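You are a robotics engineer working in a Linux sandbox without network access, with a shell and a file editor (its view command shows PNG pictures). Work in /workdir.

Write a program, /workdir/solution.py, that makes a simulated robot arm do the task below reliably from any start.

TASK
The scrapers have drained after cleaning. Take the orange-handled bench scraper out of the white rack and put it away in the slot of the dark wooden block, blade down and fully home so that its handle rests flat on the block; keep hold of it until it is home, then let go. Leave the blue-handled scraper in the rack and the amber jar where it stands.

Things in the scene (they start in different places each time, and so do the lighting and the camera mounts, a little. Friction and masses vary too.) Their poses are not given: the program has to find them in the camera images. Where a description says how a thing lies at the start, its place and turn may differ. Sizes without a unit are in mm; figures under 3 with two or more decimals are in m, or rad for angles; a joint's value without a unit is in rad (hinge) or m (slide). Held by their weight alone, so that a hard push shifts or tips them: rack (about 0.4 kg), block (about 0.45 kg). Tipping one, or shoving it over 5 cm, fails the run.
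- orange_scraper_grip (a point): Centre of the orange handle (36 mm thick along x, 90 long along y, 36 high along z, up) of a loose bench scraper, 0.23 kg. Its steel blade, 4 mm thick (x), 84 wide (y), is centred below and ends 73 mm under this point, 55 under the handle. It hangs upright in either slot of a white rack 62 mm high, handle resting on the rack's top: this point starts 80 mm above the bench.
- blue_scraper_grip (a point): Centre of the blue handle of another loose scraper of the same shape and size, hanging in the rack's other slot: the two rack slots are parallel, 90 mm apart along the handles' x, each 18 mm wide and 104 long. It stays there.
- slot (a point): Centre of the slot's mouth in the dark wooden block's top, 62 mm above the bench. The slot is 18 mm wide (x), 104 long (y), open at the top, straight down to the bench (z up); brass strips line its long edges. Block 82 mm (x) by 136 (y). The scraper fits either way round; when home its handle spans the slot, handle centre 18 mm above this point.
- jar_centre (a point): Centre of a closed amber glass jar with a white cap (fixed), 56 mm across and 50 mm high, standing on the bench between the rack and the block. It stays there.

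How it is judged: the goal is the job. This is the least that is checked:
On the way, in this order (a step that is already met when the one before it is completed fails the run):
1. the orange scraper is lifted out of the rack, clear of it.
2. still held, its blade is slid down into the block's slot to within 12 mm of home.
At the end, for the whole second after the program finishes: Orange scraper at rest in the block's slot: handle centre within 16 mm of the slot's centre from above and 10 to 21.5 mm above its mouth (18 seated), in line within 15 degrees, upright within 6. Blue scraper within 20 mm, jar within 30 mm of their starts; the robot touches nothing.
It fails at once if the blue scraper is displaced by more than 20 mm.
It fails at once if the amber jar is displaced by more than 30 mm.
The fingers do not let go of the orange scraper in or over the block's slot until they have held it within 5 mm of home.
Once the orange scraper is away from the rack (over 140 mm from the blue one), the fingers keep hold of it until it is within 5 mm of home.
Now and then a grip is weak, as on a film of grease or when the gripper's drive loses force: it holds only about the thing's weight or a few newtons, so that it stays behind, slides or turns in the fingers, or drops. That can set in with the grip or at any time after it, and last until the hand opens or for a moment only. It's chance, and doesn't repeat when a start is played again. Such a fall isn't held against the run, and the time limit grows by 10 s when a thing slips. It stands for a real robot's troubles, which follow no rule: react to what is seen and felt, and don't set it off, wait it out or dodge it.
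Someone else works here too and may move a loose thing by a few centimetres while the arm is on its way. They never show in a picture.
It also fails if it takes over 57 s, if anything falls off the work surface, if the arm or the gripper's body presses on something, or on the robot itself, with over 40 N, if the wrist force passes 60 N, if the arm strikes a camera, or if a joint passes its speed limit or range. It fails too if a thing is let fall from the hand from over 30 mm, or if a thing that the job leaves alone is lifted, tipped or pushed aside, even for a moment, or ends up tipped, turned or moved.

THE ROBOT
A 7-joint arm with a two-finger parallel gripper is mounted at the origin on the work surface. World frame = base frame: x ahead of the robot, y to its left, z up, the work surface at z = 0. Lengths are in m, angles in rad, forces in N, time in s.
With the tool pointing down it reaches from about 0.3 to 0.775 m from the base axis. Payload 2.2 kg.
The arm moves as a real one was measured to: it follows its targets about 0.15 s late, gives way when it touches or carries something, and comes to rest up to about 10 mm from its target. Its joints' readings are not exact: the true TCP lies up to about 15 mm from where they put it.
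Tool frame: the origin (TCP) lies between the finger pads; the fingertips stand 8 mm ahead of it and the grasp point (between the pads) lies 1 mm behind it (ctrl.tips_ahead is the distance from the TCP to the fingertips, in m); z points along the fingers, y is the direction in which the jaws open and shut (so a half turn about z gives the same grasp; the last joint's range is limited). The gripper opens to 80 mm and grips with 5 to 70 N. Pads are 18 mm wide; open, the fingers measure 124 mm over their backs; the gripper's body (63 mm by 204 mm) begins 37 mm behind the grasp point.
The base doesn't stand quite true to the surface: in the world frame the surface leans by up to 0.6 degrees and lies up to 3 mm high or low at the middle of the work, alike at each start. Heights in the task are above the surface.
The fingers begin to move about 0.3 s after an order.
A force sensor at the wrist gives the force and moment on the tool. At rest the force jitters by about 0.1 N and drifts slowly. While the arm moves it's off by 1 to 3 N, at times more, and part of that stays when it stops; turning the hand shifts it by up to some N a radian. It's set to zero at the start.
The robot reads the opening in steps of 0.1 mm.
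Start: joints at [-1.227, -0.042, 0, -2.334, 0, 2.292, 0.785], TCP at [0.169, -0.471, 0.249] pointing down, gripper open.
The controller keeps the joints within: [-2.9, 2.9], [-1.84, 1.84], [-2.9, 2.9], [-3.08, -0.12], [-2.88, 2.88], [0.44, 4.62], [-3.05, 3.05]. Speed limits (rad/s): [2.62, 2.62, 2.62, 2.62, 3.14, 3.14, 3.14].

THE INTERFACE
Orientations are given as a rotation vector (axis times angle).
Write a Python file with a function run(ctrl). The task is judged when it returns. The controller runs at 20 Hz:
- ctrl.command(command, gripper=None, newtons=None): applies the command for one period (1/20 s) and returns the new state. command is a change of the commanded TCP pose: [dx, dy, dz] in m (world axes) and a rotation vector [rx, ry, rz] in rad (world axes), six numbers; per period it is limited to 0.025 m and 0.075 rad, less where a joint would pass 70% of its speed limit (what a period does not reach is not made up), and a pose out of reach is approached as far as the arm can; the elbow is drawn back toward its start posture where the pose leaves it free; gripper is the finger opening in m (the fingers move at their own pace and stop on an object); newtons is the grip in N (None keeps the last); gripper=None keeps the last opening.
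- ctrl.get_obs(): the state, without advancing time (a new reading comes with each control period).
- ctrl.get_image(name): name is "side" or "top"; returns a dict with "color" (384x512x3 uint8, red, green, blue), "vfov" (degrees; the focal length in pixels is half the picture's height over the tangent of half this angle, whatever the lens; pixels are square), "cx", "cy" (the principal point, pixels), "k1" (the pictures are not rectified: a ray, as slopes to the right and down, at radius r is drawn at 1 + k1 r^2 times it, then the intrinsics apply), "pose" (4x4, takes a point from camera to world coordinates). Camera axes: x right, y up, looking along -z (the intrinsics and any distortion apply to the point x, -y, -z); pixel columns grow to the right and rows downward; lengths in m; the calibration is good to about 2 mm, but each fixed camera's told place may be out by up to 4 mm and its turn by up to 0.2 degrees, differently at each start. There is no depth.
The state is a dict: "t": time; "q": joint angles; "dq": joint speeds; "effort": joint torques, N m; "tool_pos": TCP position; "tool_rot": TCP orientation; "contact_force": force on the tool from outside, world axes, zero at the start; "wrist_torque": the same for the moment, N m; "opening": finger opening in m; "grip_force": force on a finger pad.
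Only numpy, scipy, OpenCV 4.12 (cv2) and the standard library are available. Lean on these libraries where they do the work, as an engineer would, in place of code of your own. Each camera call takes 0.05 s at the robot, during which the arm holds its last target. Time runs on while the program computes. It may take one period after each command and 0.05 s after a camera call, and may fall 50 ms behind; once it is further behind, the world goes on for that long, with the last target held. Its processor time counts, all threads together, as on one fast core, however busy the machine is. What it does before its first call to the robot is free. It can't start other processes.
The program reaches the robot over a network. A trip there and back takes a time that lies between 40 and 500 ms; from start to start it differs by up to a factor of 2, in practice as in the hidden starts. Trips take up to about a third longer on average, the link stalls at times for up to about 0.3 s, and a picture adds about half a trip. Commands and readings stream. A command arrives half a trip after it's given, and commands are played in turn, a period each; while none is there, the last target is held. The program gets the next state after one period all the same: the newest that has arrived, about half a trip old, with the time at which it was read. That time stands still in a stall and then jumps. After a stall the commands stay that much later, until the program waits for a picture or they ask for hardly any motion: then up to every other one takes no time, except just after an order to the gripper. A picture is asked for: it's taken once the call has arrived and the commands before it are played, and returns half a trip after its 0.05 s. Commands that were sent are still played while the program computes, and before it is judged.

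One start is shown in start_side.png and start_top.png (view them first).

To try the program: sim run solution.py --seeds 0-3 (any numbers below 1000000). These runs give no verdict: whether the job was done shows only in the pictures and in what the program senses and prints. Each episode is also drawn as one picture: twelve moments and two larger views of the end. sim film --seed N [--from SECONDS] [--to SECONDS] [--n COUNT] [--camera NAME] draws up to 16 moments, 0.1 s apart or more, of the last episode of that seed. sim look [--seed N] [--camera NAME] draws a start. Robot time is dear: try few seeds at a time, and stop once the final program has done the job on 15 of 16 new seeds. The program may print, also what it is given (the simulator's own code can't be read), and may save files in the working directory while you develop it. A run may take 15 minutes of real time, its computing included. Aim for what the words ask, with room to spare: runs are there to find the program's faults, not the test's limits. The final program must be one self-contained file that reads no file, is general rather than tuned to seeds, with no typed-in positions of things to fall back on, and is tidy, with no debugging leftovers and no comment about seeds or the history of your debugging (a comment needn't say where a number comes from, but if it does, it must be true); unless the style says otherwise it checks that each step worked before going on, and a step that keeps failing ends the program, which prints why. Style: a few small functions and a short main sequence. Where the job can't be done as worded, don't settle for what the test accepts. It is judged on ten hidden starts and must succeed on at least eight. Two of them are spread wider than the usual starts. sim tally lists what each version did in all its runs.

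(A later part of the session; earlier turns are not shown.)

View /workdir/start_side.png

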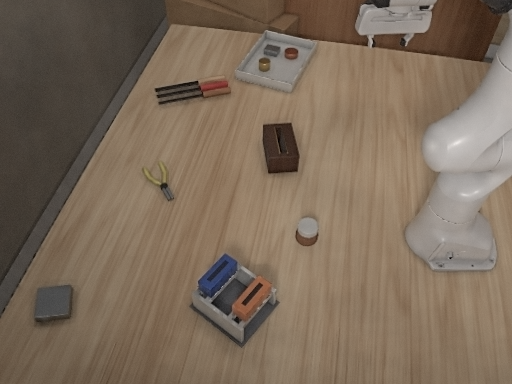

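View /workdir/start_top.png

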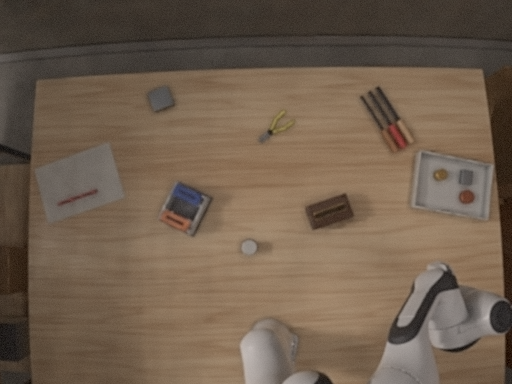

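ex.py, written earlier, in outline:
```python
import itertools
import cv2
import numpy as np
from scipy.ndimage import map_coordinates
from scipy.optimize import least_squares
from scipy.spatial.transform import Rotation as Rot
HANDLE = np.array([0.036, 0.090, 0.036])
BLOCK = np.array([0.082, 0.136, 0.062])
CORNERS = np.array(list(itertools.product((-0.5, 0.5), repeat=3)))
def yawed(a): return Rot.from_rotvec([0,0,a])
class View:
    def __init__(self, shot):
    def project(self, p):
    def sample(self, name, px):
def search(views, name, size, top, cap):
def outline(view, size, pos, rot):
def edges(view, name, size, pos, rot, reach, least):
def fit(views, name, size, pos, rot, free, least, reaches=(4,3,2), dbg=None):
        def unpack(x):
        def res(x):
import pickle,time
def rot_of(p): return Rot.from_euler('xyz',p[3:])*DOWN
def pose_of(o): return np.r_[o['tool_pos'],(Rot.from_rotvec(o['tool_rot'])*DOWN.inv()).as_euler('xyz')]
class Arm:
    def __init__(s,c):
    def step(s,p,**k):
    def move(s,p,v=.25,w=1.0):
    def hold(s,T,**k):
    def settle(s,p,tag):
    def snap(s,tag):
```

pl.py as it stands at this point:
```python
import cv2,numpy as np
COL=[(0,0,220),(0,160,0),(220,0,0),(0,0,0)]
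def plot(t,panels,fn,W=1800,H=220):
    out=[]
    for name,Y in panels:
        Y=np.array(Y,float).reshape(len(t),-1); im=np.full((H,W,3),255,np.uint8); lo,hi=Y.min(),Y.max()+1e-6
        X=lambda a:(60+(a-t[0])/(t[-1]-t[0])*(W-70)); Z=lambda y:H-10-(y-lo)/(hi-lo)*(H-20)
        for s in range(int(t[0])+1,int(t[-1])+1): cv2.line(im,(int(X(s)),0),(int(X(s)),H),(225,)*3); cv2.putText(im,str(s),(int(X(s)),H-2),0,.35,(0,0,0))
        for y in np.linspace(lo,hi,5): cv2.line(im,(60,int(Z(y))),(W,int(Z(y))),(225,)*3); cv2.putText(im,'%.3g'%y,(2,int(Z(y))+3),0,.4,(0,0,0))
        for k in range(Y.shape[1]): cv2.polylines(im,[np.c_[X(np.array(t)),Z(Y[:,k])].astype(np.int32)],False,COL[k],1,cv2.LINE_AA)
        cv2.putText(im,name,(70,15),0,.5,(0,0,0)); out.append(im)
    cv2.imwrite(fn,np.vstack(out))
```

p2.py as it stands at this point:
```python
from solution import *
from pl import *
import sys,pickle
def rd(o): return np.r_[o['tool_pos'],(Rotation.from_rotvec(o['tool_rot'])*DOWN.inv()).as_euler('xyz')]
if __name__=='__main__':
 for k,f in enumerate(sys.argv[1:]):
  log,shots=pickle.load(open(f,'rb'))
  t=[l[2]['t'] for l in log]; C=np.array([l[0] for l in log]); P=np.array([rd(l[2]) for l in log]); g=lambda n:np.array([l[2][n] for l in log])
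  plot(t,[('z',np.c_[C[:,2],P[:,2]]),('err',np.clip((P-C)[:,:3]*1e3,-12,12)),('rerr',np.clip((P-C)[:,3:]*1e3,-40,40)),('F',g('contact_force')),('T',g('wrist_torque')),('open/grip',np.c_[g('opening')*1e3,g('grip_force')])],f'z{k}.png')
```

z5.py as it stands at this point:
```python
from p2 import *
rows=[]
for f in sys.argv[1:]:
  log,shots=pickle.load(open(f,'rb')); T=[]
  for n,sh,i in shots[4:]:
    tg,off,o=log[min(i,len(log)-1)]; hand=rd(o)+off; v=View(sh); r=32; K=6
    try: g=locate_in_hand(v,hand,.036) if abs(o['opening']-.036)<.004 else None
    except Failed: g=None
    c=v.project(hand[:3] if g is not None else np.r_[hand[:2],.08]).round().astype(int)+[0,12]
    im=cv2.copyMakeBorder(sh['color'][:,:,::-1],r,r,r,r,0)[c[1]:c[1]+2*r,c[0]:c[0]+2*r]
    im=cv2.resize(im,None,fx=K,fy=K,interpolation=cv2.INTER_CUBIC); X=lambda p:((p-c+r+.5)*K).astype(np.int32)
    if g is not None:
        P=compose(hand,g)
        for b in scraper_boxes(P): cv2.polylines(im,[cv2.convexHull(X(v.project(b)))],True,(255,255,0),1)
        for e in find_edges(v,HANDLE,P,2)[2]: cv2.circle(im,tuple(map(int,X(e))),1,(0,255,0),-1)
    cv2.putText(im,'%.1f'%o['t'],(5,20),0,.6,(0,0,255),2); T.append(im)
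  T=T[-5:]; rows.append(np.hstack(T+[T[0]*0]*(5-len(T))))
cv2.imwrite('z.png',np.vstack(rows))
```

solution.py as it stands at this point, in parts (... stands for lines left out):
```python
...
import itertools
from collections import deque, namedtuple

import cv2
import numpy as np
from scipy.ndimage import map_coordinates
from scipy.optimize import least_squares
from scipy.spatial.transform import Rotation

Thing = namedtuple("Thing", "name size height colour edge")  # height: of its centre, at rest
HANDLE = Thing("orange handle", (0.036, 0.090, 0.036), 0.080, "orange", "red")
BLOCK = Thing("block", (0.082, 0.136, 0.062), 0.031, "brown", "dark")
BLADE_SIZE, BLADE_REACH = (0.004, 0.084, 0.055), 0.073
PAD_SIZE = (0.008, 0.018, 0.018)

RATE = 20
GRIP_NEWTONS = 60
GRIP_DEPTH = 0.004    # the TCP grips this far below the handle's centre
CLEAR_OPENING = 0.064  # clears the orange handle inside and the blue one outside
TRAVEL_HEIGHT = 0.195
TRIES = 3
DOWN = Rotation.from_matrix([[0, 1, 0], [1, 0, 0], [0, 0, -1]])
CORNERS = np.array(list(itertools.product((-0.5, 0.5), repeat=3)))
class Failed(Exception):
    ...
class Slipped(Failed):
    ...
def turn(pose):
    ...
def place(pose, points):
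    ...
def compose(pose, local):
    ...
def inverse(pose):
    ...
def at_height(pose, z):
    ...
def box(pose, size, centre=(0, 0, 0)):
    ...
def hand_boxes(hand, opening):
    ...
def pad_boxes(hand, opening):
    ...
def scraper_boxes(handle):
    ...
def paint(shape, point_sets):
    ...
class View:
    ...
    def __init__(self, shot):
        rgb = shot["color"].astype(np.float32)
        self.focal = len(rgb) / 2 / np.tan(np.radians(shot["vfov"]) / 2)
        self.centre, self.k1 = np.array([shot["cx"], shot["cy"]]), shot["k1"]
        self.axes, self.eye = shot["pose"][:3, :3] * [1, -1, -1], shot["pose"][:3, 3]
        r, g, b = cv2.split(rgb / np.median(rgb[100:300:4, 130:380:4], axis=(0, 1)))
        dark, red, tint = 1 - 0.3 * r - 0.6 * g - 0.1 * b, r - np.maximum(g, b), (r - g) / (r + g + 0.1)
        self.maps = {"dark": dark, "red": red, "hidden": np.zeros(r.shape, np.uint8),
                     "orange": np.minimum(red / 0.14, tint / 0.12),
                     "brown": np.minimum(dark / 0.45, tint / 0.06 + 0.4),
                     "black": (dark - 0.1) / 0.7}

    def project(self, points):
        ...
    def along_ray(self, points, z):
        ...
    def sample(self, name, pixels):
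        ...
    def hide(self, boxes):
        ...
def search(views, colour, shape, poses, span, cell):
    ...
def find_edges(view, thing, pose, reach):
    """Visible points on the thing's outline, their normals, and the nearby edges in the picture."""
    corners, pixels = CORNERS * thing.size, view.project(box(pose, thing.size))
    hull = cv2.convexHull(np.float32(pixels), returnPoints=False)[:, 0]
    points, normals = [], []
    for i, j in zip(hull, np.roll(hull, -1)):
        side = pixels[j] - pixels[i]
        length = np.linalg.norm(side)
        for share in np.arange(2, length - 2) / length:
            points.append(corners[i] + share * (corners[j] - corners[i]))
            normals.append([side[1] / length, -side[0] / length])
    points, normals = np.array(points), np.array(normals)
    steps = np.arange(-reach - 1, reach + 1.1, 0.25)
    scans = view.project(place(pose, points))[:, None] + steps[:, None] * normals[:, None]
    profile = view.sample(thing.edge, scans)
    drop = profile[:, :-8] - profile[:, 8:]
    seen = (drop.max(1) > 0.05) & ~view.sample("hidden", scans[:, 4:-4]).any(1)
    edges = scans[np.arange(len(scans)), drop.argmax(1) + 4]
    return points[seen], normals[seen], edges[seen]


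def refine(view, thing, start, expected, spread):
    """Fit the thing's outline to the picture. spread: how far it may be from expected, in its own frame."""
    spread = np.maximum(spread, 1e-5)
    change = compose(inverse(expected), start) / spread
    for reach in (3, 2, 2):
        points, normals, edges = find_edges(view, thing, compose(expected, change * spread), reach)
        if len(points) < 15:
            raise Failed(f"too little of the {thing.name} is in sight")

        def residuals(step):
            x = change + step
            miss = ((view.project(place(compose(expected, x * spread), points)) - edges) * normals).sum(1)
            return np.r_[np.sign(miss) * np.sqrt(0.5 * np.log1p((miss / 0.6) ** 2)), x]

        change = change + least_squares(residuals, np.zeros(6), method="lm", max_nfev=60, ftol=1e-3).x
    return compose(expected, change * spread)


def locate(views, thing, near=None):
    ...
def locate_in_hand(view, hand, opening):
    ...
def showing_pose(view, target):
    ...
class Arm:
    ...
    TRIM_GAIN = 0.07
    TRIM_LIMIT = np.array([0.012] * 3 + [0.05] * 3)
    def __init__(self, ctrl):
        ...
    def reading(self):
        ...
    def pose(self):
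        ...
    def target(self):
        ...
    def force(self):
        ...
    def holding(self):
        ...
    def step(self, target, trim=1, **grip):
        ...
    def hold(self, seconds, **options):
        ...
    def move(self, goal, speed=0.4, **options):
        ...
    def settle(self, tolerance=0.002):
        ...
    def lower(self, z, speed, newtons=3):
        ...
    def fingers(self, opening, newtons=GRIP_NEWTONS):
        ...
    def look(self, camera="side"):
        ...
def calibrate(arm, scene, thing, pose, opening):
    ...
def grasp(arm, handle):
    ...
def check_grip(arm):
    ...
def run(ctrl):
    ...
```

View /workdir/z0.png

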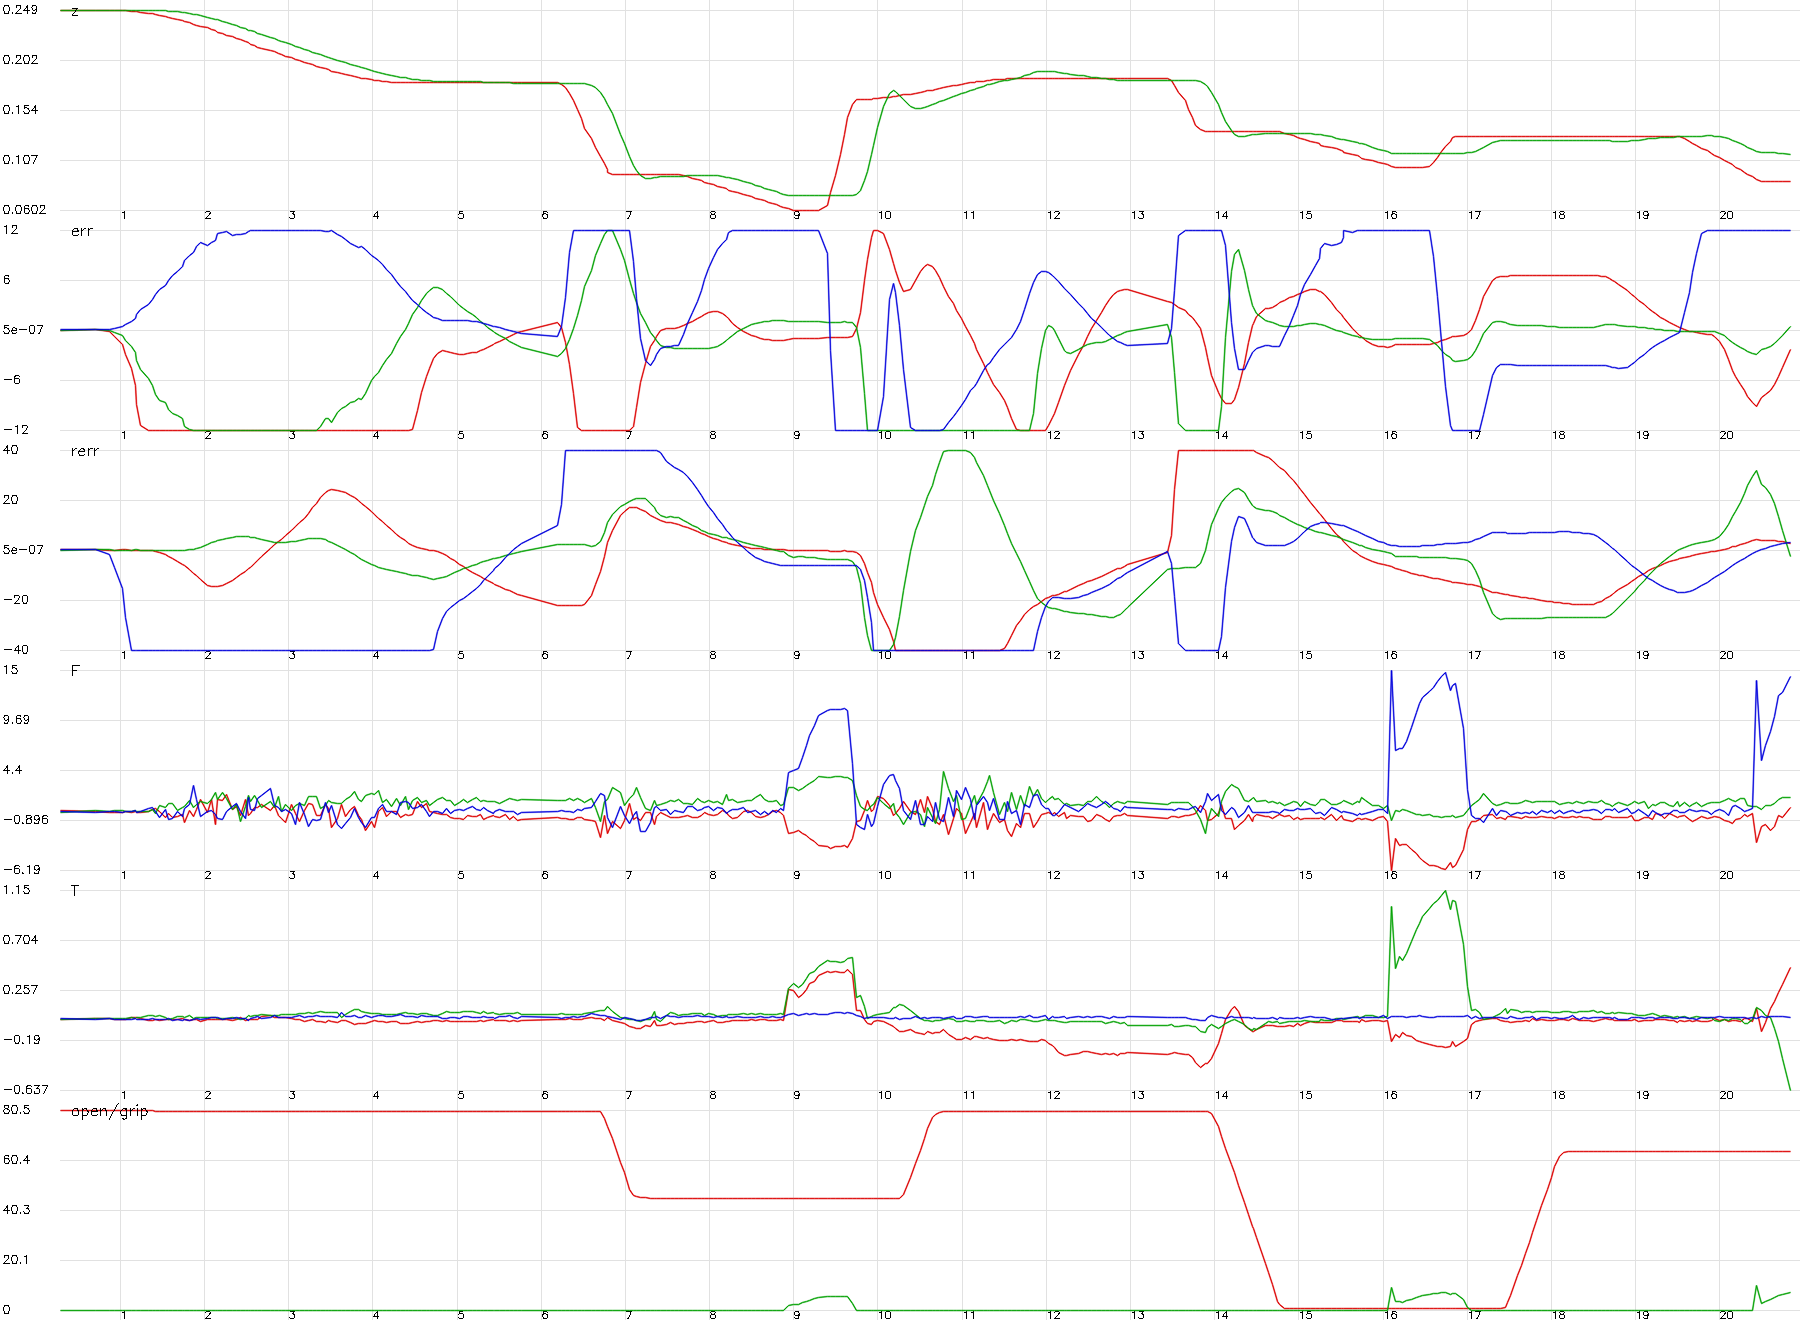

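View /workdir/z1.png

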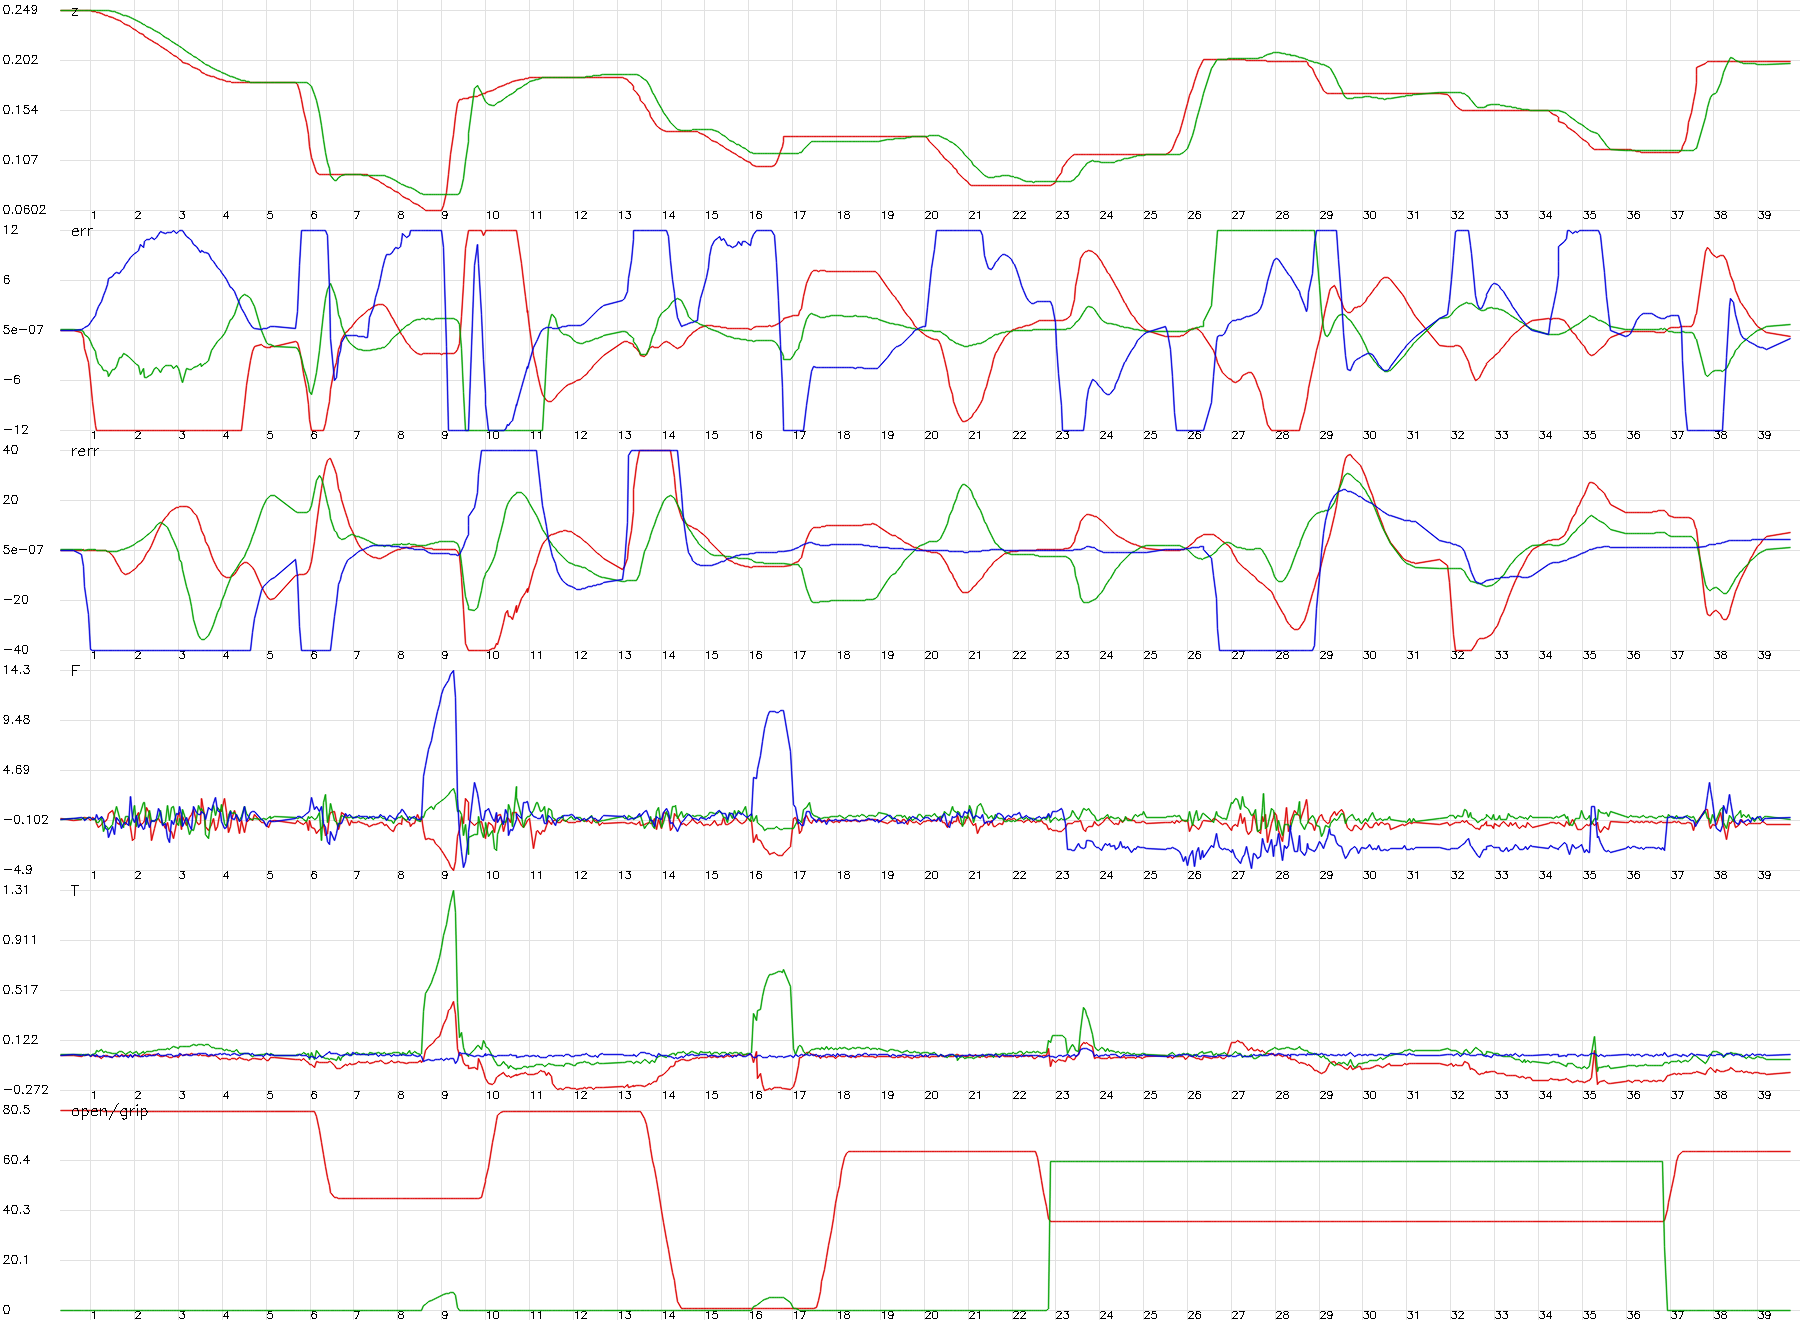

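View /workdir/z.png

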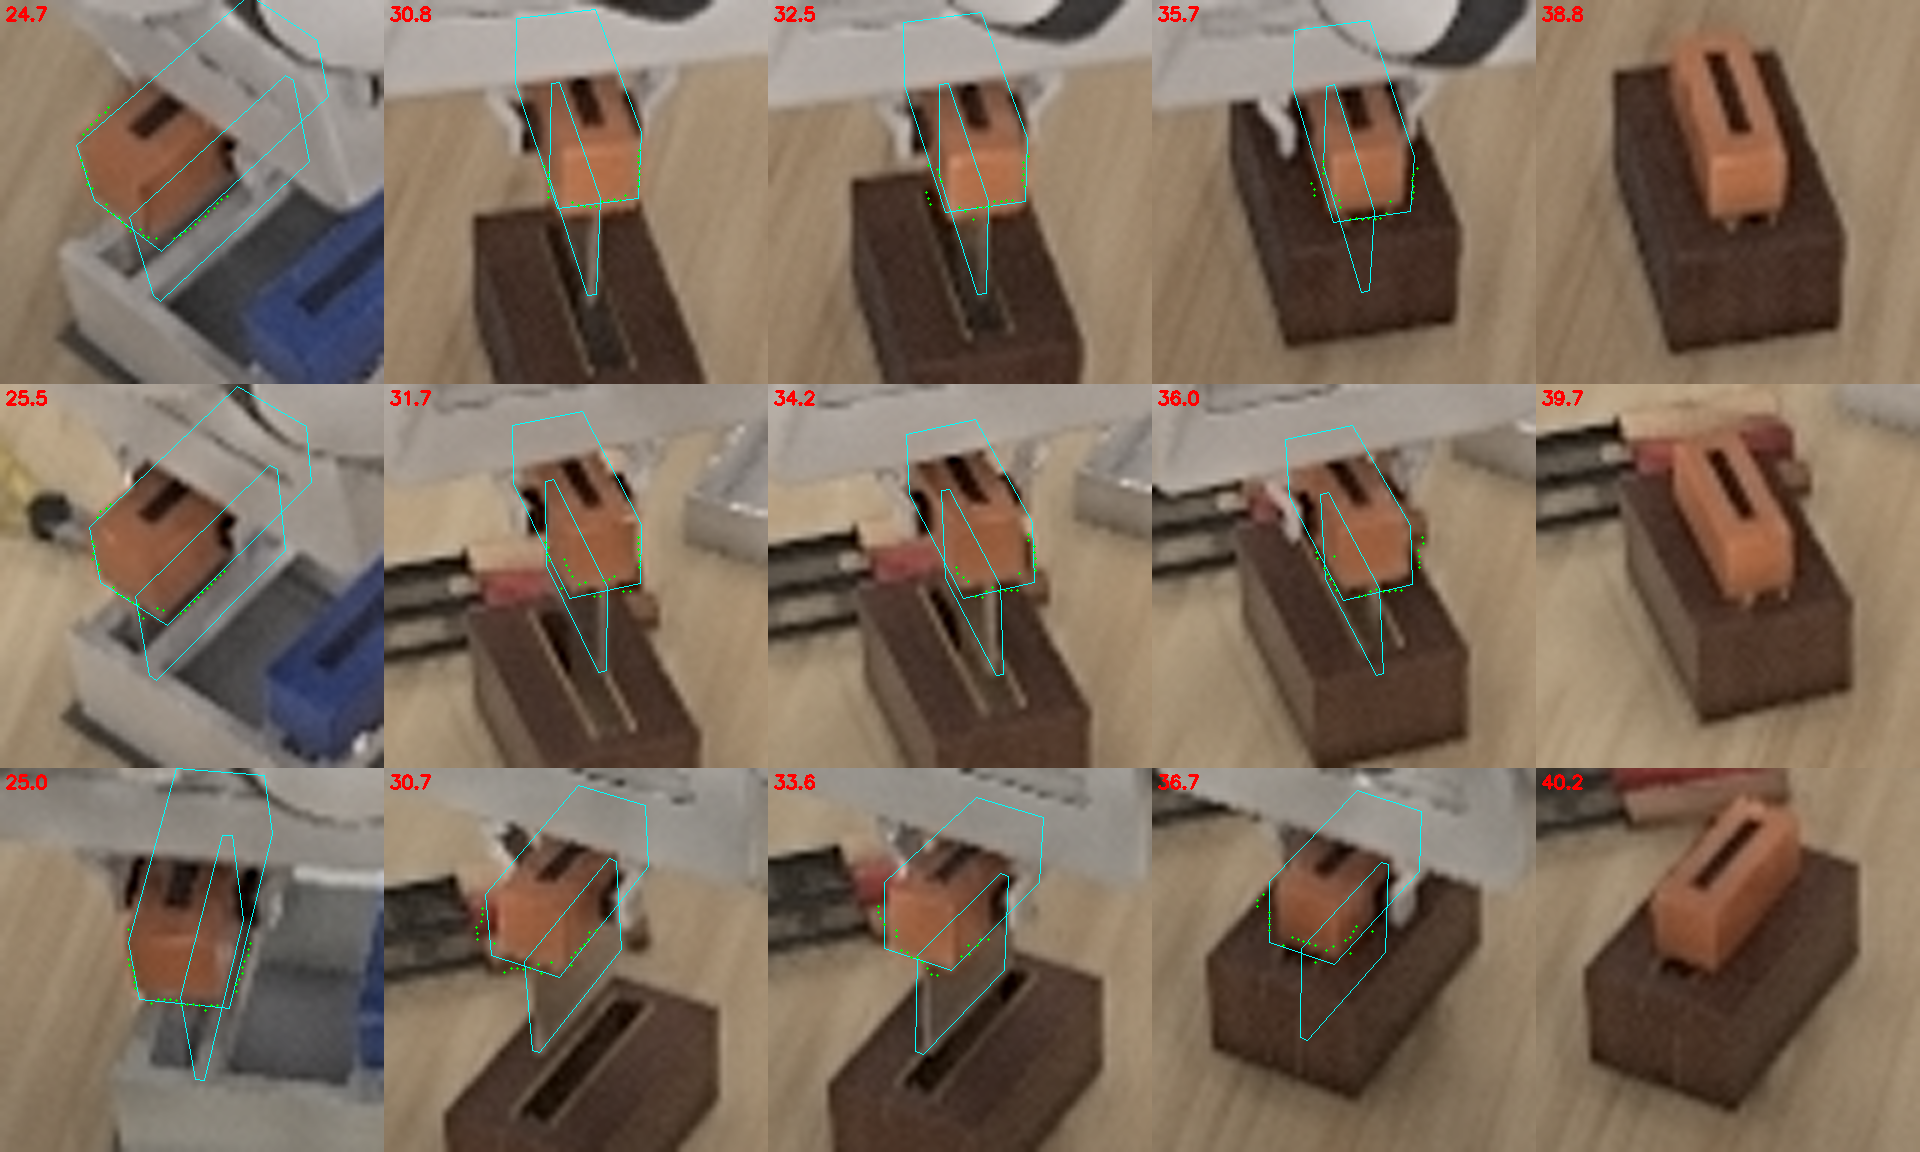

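```bash
cd /workdir; cat > fr.py <<'E'
from ex import *
from pl import *
import glob
A=[0,0,0,.0825,-.0825,0,.088]; Dd=[.333,0,.316,0,.384,0,0]; AL=np.array([0,-1,1,1,-1,1,1])*np.pi/2
def fk(q):
    T=np.eye(4); ax=[];og=[]
    for a,d,al,t in zip(A,Dd,AL,q):
        M=np.eye(4); R=Rot.from_euler('XZ',[al,t]).as_matrix(); M[:3,:3]=R; M[:3,3]=[a,0,0]+R[:,2]*d; T=T@M; ax.append(T[:3,2]); og.append(T[:3,3])
    p=T[:3,3]+T[:3,2]*.2104; ax=np.array(ax)
    return p,np.vstack([np.cross(ax,p-np.array(og)).T,ax.T])
if __name__=='__main__':
 for k,f in enumerate(sorted(glob.glob('d/e*.pkl'))):
  F,log,shots=pickle.load(open(f,'rb'))
  t=[o['t'] for c,o in log]; E=[]
  print(fk(log[200][1]['q'])[0]-log[200][1]['tool_pos'])
  for i,(c,o) in enumerate(log):
    c=log[max(i-7,0)][0]
    p,J=fk(o['q']); e=np.r_[c[:3]-o['tool_pos'],(rot_of(c)*Rot.from_rotvec(o['tool_rot']).inv()).as_rotvec()]
    E.append(np.linalg.pinv(J)@e)
  E=np.clip(np.array(E)*1e3,-30,30); dq=np.array([o['dq'] for c,o in log])
  plot(t,[(f'j{j+1}',np.c_[E[:,j],np.clip(dq[:,j]*300,-30,30)]) for j in range(7)],f'z{k}.png')
E
python3 fr.py
```

View /workdir/z0.png

```text
[7.29801982e-06 1.65459217e-06 7.99965000e-04]
[3.76252457e-06 1.10646509e-05 7.99914631e-04]
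```

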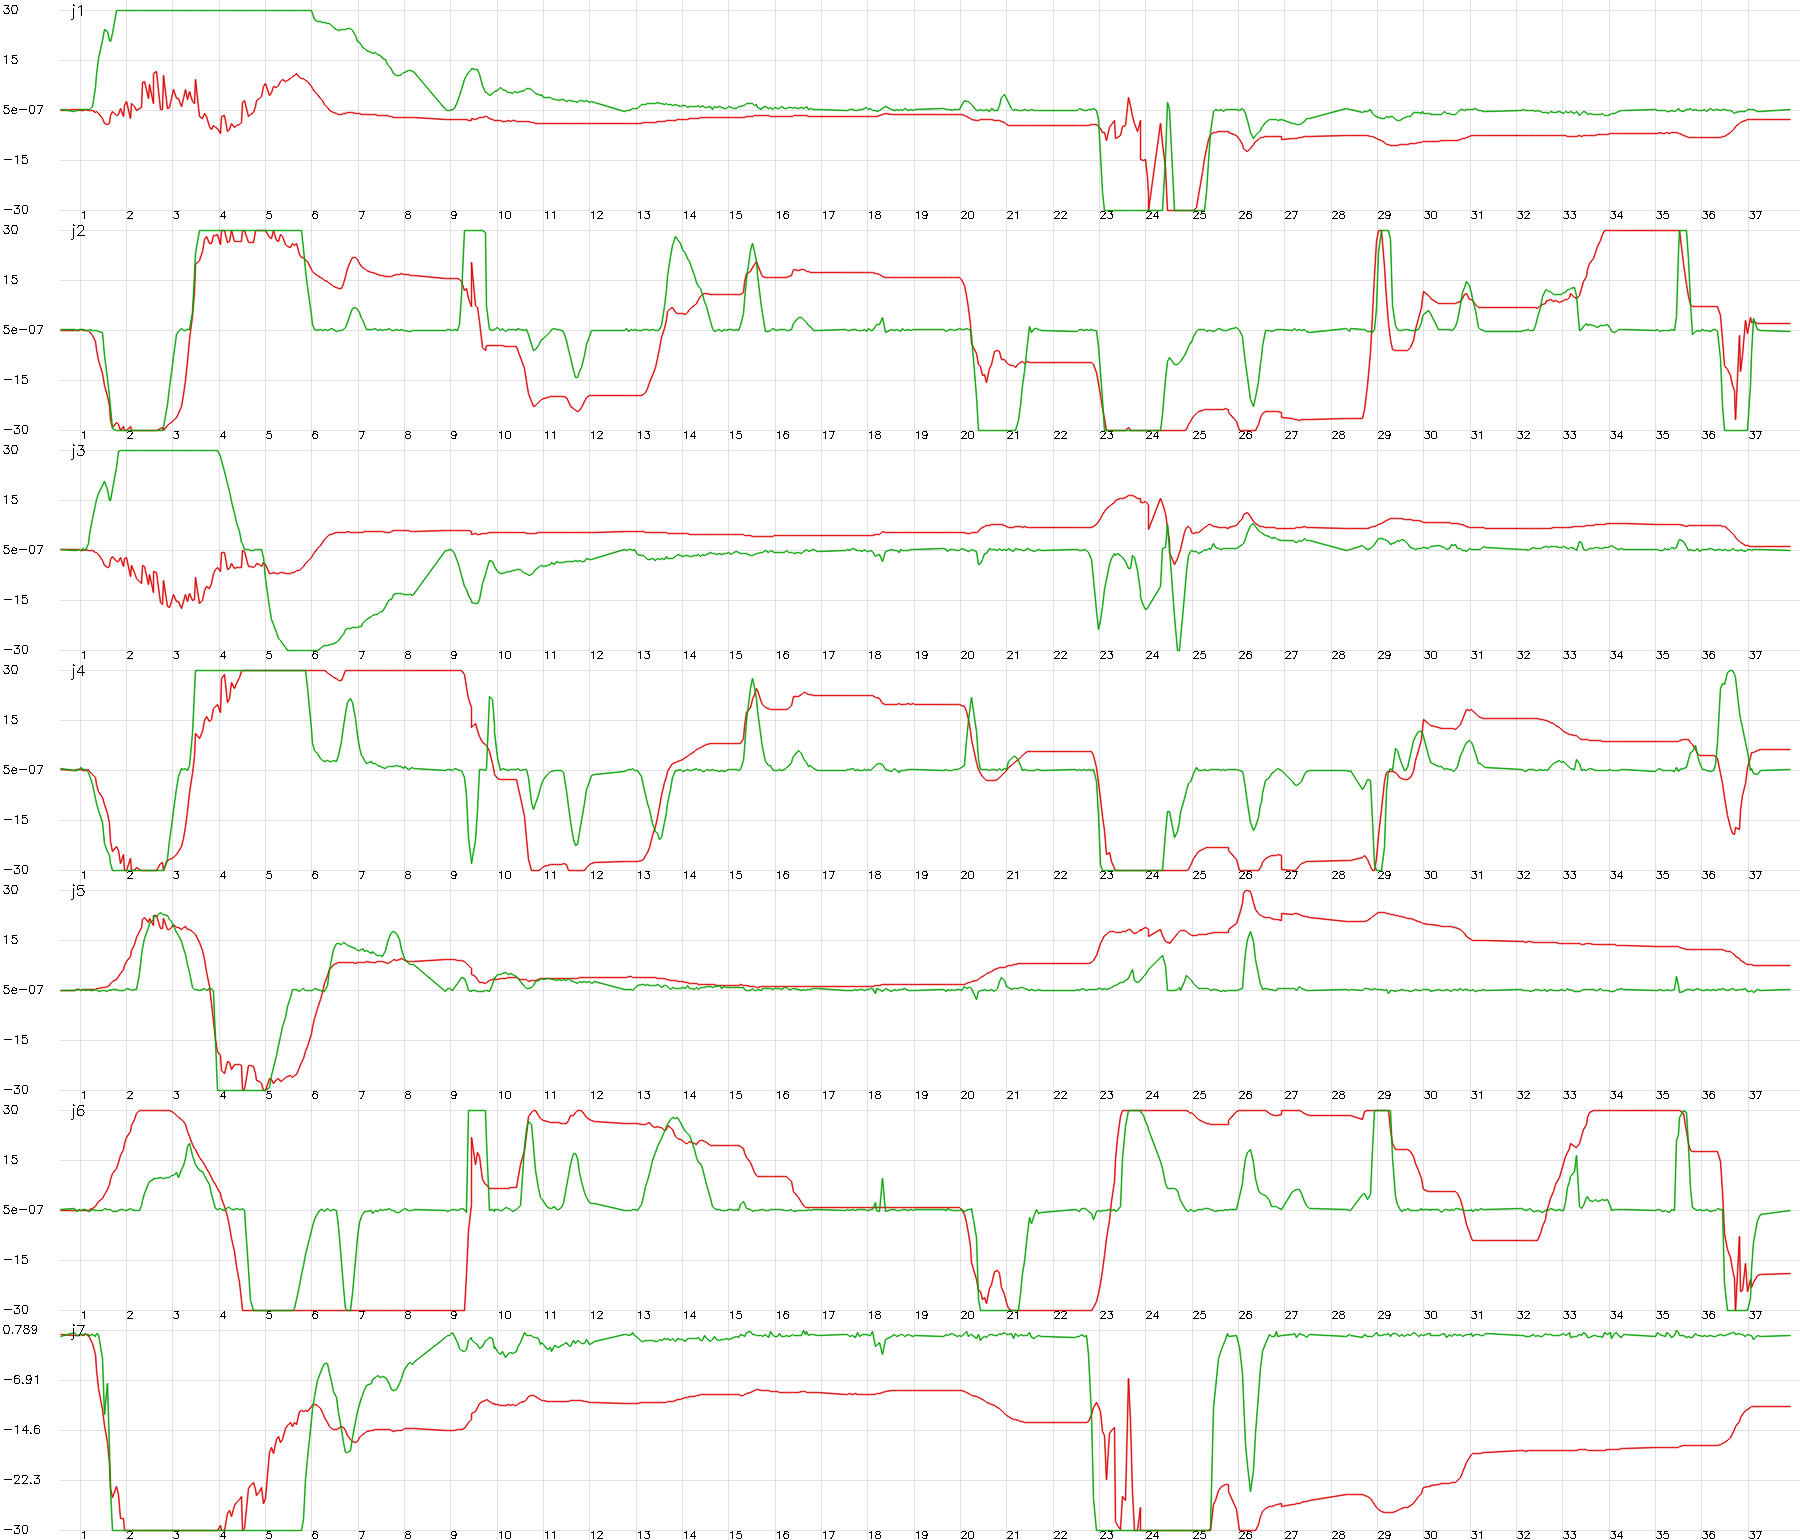

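```bash
cd /workdir; python3 - <<'E'
s=open('solution.py').read()
a=s.index('    steps = np.arange(-reach - 1'); b=s.index('def refine')
s=s[:a]+'''    steps = np.arange(-reach - 0.75, reach + 0.8, 0.25)
    scans = view.project(place(pose, points))[:, None] + steps[:, None] * normals[:, None]
    colours = np.stack([view.sample(channel, scans) for channel in "rgb"], -1)
    contrast = colours[:, :4].mean(1) - colours[:, -4:].mean(1)
    drop = np.einsum("nsc,nc->ns", colours[:, :-6] - colours[:, 6:], contrast)
    seen = (drop.max(1) > 0.005) & ~view.sample("hidden", scans[:, 7:-7]).any(1)
    edges = scans[np.arange(len(scans)), drop.argmax(1) + 3]
    return points[seen], normals[seen], edges[seen]


'''+s[b:]
s=s.replace('''{"dark": dark, "red": red, "hidden"''','''{"r": r, "g": g, "b": b, "dark": dark, "hidden"''')
s=s.replace('colour edge"','colour"').replace(', "red")',')').replace('"brown", "dark")','"brown")')
open('solution.py','w').write(s)
E
cat > t3.py <<'E'
from p2 import *
import solution as S, glob
np.set_printoptions(precision=1,suppress=True,linewidth=200)
for f in sorted(glob.glob('d/s*.pkl')):
    D=pickle.load(open(f,'rb')); V=[View(D[n][0]) for n in ('side','top')]; out=''
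    for th in (HANDLE,BLOCK):
        p=locate(V,th); pts,n,e=find_edges(V[0],th,p,2); m=((e-V[0].project(place(p,pts)))*n).sum(1)
        out+=f'{p[[0,1,5]]*1e3} grow {np.median(m):.2f} in {np.mean(abs(m)<.7):.2f} | '
    print(out)
for sh in (0,.001,.002):
  S.HANDLE=HANDLE._replace(size=np.array(HANDLE.size)-sh); print(sh)
  for f in ['d/r218944287.pkl','d/r218949229.pkl','d/r218962656.pkl']:
    log,shots=pickle.load(open(f,'rb')); out=''
    for n,im,i in shots[4:-1]:
        tg,off,o=log[i]; out+=str(locate_in_hand(View(im),rd(o)+off,.036)[:4]*1e3)
    print(out)
E
OMP_NUM_THREADS=1 python3 t3.py; python3 z5.py d/r218944287.pkl d/r218949229.pkl d/r218962656.pkl
```

View /workdir/z.png

```text
[540.4 200.7 457.8] grow 0.00 in 0.67 | [ 534.7 -333.9 -425.8] grow -0.25 in 0.93 | 
[ 649.3  163.9 -464.5] grow -0.25 in 0.52 | [ 527.1 -218.4  431.2] grow -0.25 in 0.88 | 
[ 518.8  191.2 -243.4] grow 0.25 in 0.56 | [ 600.8 -241.4 -128.6] grow -0.25 in 0.95 | 
[621.1  85.7  83.9] grow 0.00 in 0.65 | [ 627.4 -310.1 -252.8] grow 0.00 in 0.90 | 
[ 620.9  102.9 -400.6] grow -0.38 in 0.58 | [ 627.2 -325.8  559.6] grow 0.00 in 0.76 | 
[ 640.6  243.2 -430.8] grow 0.00 in 0.70 | [ 595.4 -122.6  564.5] grow -0.25 in 0.83 | 
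[ 531.7  173.8 -138.6] grow 0.00 in 0.79 | [ 638.  -225.5 -546.8] grow -0.25 in 1.00 | 
[463.2 278.1 271.3] grow 0.00 in 0.68 | [ 479.4 -162.1 -296.2] grow 0.00 in 1.00 | 
[ 608.8  190.2 -269.6] grow 0.00 in 0.65 | [ 543.2 -286.3  597. ] grow -0.25 in 1.00 | 
[555.7 306.5 308.7] grow 0.00 in 0.62 | [ 609.1  -50.6 -214. ] grow -0.25 in 0.97 | 
[ 663.8  153.9 -316.3] grow -0.25 in 0.80 | [ 608.5 -214.5 -422.3] grow -0.25 in 0.98 | 
[ 548.4  338.  -525.8] grow 0.62 in 0.45 | [ 593.9 -191.7  206.5] grow 0.00 in 0.98 | 
0
[ -2.7  -2.2   0.7 -49.7][ 0.5 -0.2  3.9 -3.3][-0.6  0.   4.6  6.2][-0.8 -0.3  6.1 21.2]
[ -2.4  -1.7   2.  -40.5][  1.1  -0.2   2.5 -13.7][0.1 0.4 0.9 0.7][ -0.5   0.4   2.  -17.3]
[-3.  -1.2  5.5  4.1][ 1.5  0.6  5.9 18.6][-0.4 -0.5  6.5 36.6][-0.5 -1.1  8.8 60.2]
0.001
[ -2.8  -1.2  -2.3 -24.1][ 0.4  0.   3.2 -5.6][-0.5  0.1  4.1 -6.9][-0.8 -0.1  5.5 14.9]
[ -2.4  -1.4   1.  -22.8][  1.1  -0.1   1.5 -10.6][  0.1   0.5   0.1 -17.9][ -0.2   0.4   1.4 -26.4]
[-1.8 -1.   5.6 -3.9][ 1.1  0.3  5.9 23.6][-0.2 -0.3  5.9 29.6][-0.6 -1.1  8.6 42.1]
0.002
[ -0.9  -1.    3.7 -14.8][ 0.1  0.3  2.4 -1.2][ -0.3   0.2   3.3 -11.1][-0.9  0.1  4.8 10.1]
[ -2.4  -0.9   0.1 -17.6][  1.2   0.    0.7 -18.2][  0.2   0.5  -0.2 -15.3][ -0.3   0.5   0.5 -27.6]
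[-1.3 -0.5  4.4  3.1][ 1.5  0.7  5.2 11. ][ 0.1 -0.1  5.2 25.6][-0.4 -0.9  8.2 27.5]
```

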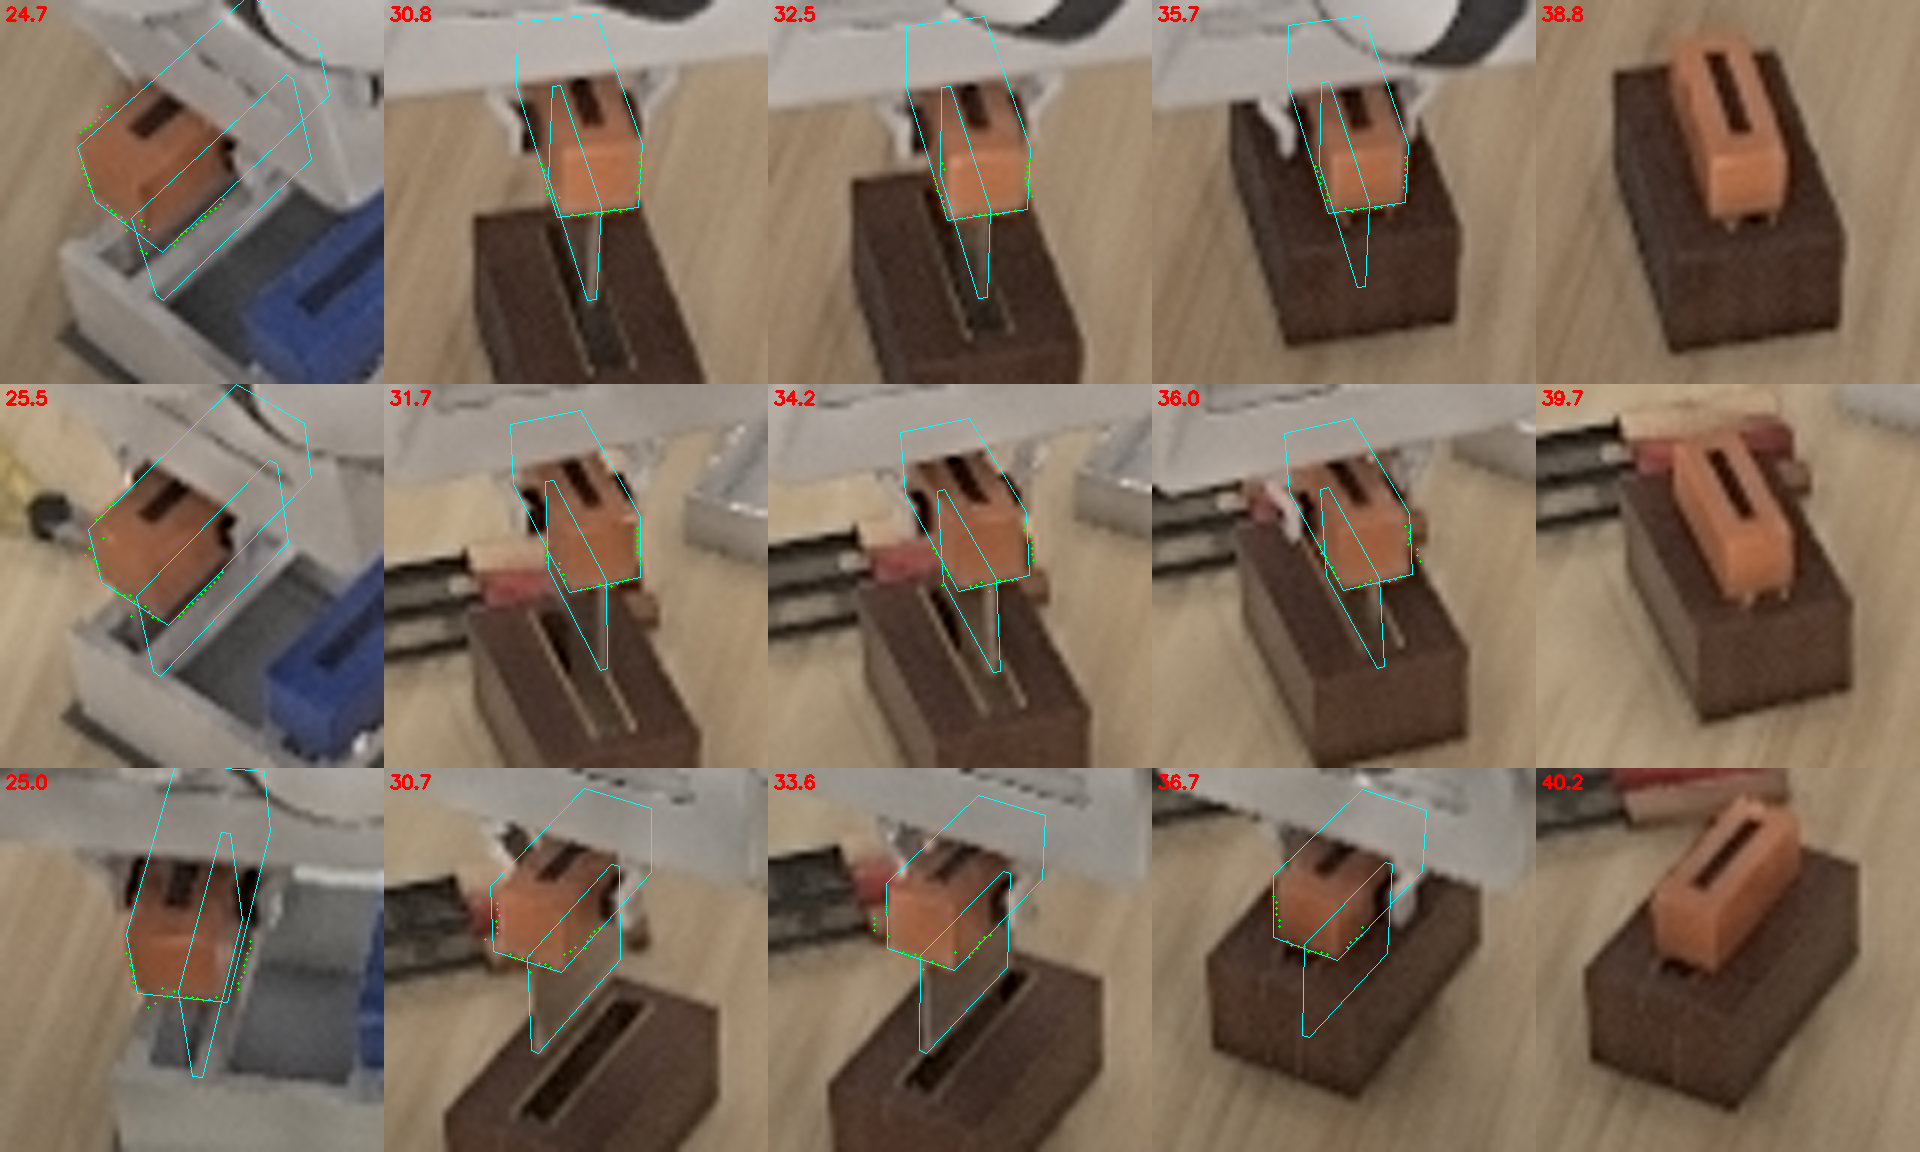

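```bash
cd /workdir; python3 - <<'E'
s=open('solution.py').read()
s=s.replace('''{"r": r, "g": g, "b": b, "dark": dark, "hidden"''','''{"dark": dark, "warm": W * (r - g), "cool": W*W2 * (b - g), "hidden"''').replace('in "rgb"','in ("dark", "warm", "cool")').replace("TRIES = 3","TRIES = 3\nW=3;W2=1")
open('solution.py','w').write(s)
E
cat > t3.py <<'E'
from p2 import *
import solution as S, glob
np.set_printoptions(precision=1,suppress=True,linewidth=200)
H=S.HANDLE=HANDLE._replace(size=np.array(HANDLE.size)-.0015)
DD=[pickle.load(open(f,'rb')) for f in sorted(glob.glob('d/s*.pkl'))]
P0=[[locate([View(D[n][0]) for n in ('side','top')],th) for th in (H,BLOCK)] for D in DD]
for S.W,S.W2 in ((1,0),(2,0),(3,0),(4,0),(6,0),(3,.5),(3,1)):
  print('W',S.W,S.W2); R=[]
  for D,pp in zip(DD,P0):
    v=View(D['side'][0]); row=[]
    for th,p0 in zip((H,BLOCK),pp):
        p=refine(v,th,p0,p0,(.01,.01,0,0,0,.2)); pts,n,e=find_edges(v,th,p,2); m=((e-v.project(place(p,pts)))*n).sum(1)
        row+=[*((p-p0)[[0,1,5]]*1e3),10*np.median(m),100*np.mean(abs(m)<.7)]
    R.append(row)
  print(np.mean(R,0),np.std(R,0))
  for f in ['d/r218944287.pkl','d/r218949229.pkl','d/r218962656.pkl']:
    log,shots=pickle.load(open(f,'rb')); out=''
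    for n,im,i in shots[4:-1]:
        tg,off,o=log[i]; out+=str(locate_in_hand(View(im),rd(o)+off,.036)[:4]*1e3)
    print('  ',out)
E
OMP_NUM_THREADS=1 python3 t3.py
```

```text
W 1 0
[-0.2  0.8 -1.4  0.8 72.1 -0.   0.1  0.  -1.8 93.1] [ 0.7  0.5 19.5  1.2  9.   0.1  0.2  1.5  1.1  7.3]
   [ -0.5  -1.4   4.9 -38.1][ 0.3  0.1  2.9 -9.8][-0.3  0.1  3.6 -8.7][-0.9  0.   5.1 13.7]
   [ -2.1  -1.    1.  -41.3][  1.3  -0.1   1.1 -12. ][  0.    0.5   0.1 -17. ][ -0.2   0.4   1.  -26.7]
   [-1.6 -0.7  5.  -1.4][ 2.   1.   5.1 11.5][ 0.1 -0.1  5.7 26.8][-0.5 -1.   8.7 28.6]
W 2 0
[-0.1  0.5 -1.   0.7 78.3 -0.   0.  -0.  -1.7 94.2] [ 0.5  0.3 15.4  1.1  8.1  0.   0.1  1.3  1.2  5.2]
   [-0.8 -1.4  3.7  7.8][  0.4   0.1   2.9 -10.4][-0.3  0.1  3.7 -8.3][-0.9 -0.   5.2 12.5]
   [ -2.3  -1.    0.6 -31.5][  0.9   0.    1.3 -13.9][  0.    0.5   0.1 -13.3][ -0.5   0.5   1.1 -20.3]
   [-1.6 -0.9  5.4  4.1][ 1.6  0.7  5.1 12.4][-0.1 -0.2  5.3 36.2][-0.4 -1.   8.8 32.8]
W 3 0
[-0.1  0.3 -3.2  0.2 82.8 -0.  -0.  -0.2 -1.6 94.2] [0.3 0.3 9.8 1.2 9.2 0.1 0.  1.5 1.2 5.3]
   [-0.5 -1.4  4.2 15.5][  0.3   0.1   3.1 -13.1][-0.2  0.1  3.7 -4.6][-0.9 -0.   5.3 10.6]
   [ -2.3  -1.    0.2 -25.4][  0.9   0.    1.4 -10.8][ 0.   0.5  0.1 -5.4][ -0.5   0.5   1.4 -26.5]
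   [-1.2 -0.9  5.8  3.8][  1.6   0.7   5.7 -14.3][ 0.  -0.1  5.1 40.5][-0.3 -0.9  8.8 42.4]
W 4 0
[-0.   0.1 -1.4  0.2 83.7 -0.  -0.  -0.2 -1.7 94.2] [0.1 0.2 6.2 1.6 7.6 0.1 0.1 1.2 1.2 5.4]
   [-0.4 -1.4  4.4 11. ][  0.2   0.    3.3 -11. ][-0.1  0.   4.  -0.8][-1.  -0.   5.2 11.4]
   [ -2.3  -1.    0.5 -19.2][ 0.9 -0.1  2.1 -6.5][ 0.3  0.4 -0.1 -1.6][ -1.7   0.9   1.2 -22.2]
   [-1.3 -0.8  5.5  3.4][ 1.4  0.5  6.2 20.2][ 0.8  0.2  5.9 32.9][-0.1 -0.8  9.  50.5]
W 6 0
[ 0.  -0.2 -0.   0.9 74.8 -0.  -0.  -0.1 -1.9 94. ] [ 0.2  0.4  6.8  1.8 11.8  0.1  0.1  1.3  1.1  5.2]
   [-0.3 -1.4  4.6  5.8][ 0.4 -0.2  4.9 20.4][-0.3 -0.2  5.4 17.6][-1.3 -0.   5.9 24.1]
   [ -2.3  -1.1   0.6 -20.5][ 1.1 -0.4  3.7 10.5][-1.9  0.8  2.1 -1.1][-1.3  0.6  2.3 -1.4]
   [-1.8 -0.8  5.3  6.6][  2.8   1.6   4.3 -27.8][ 1.2  0.4  5.8 47.2][ 0.4 -0.7 10.  73.2]
W 3 0.5
[-0.1  0.2 -2.8  0.4 83.2 -0.  -0.  -0.2 -1.7 94.3] [0.2 0.2 8.8 1.4 8.8 0.  0.  1.4 1.2 5.3]
   [-0.3 -1.4  4.5 -1.5][ 0.4  0.   3.3 -7.7][-0.2  0.1  3.7 -3.8][-0.9 -0.   5.3 10.7]
   [ -2.3  -1.1   0.4 -15.5][  1.   -0.1   1.6 -10.9][ 0.1  0.5 -0.  -5.8][ -0.6   0.5   1.1 -26.6]
   [-1.3 -0.9  5.7  4.7][  1.6   0.6   5.9 -13.9][ 0.7  0.1  6.2 27.9][-0.3 -0.9  8.8 37. ]
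W 3 1
[-0.   0.1 -0.1  0.4 81.6 -0.  -0.  -0.1 -1.9 93.9] [0.  0.1 0.8 1.4 7.8 0.  0.  1.4 1.1 5.5]
   [ -0.7  -1.2   4.3 -36.8][ 0.5  0.   3.5 -5.7][-0.2  0.1  3.9 -5.1][-1.  -0.   5.3 10.1]
   [ -2.4  -1.1   0.4 -20.5][ 1.  -0.1  1.9 -5.4][ -1.6   0.9   0.6 -16.5][  1.6   0.    0.1 -12.4]
   [-1.9 -0.9  5.6  2. ][ 1.3  0.4  6.4 17.2][ 1.   0.2  6.3 27.9][ 0.  -0.7  8.8 45.4]
```

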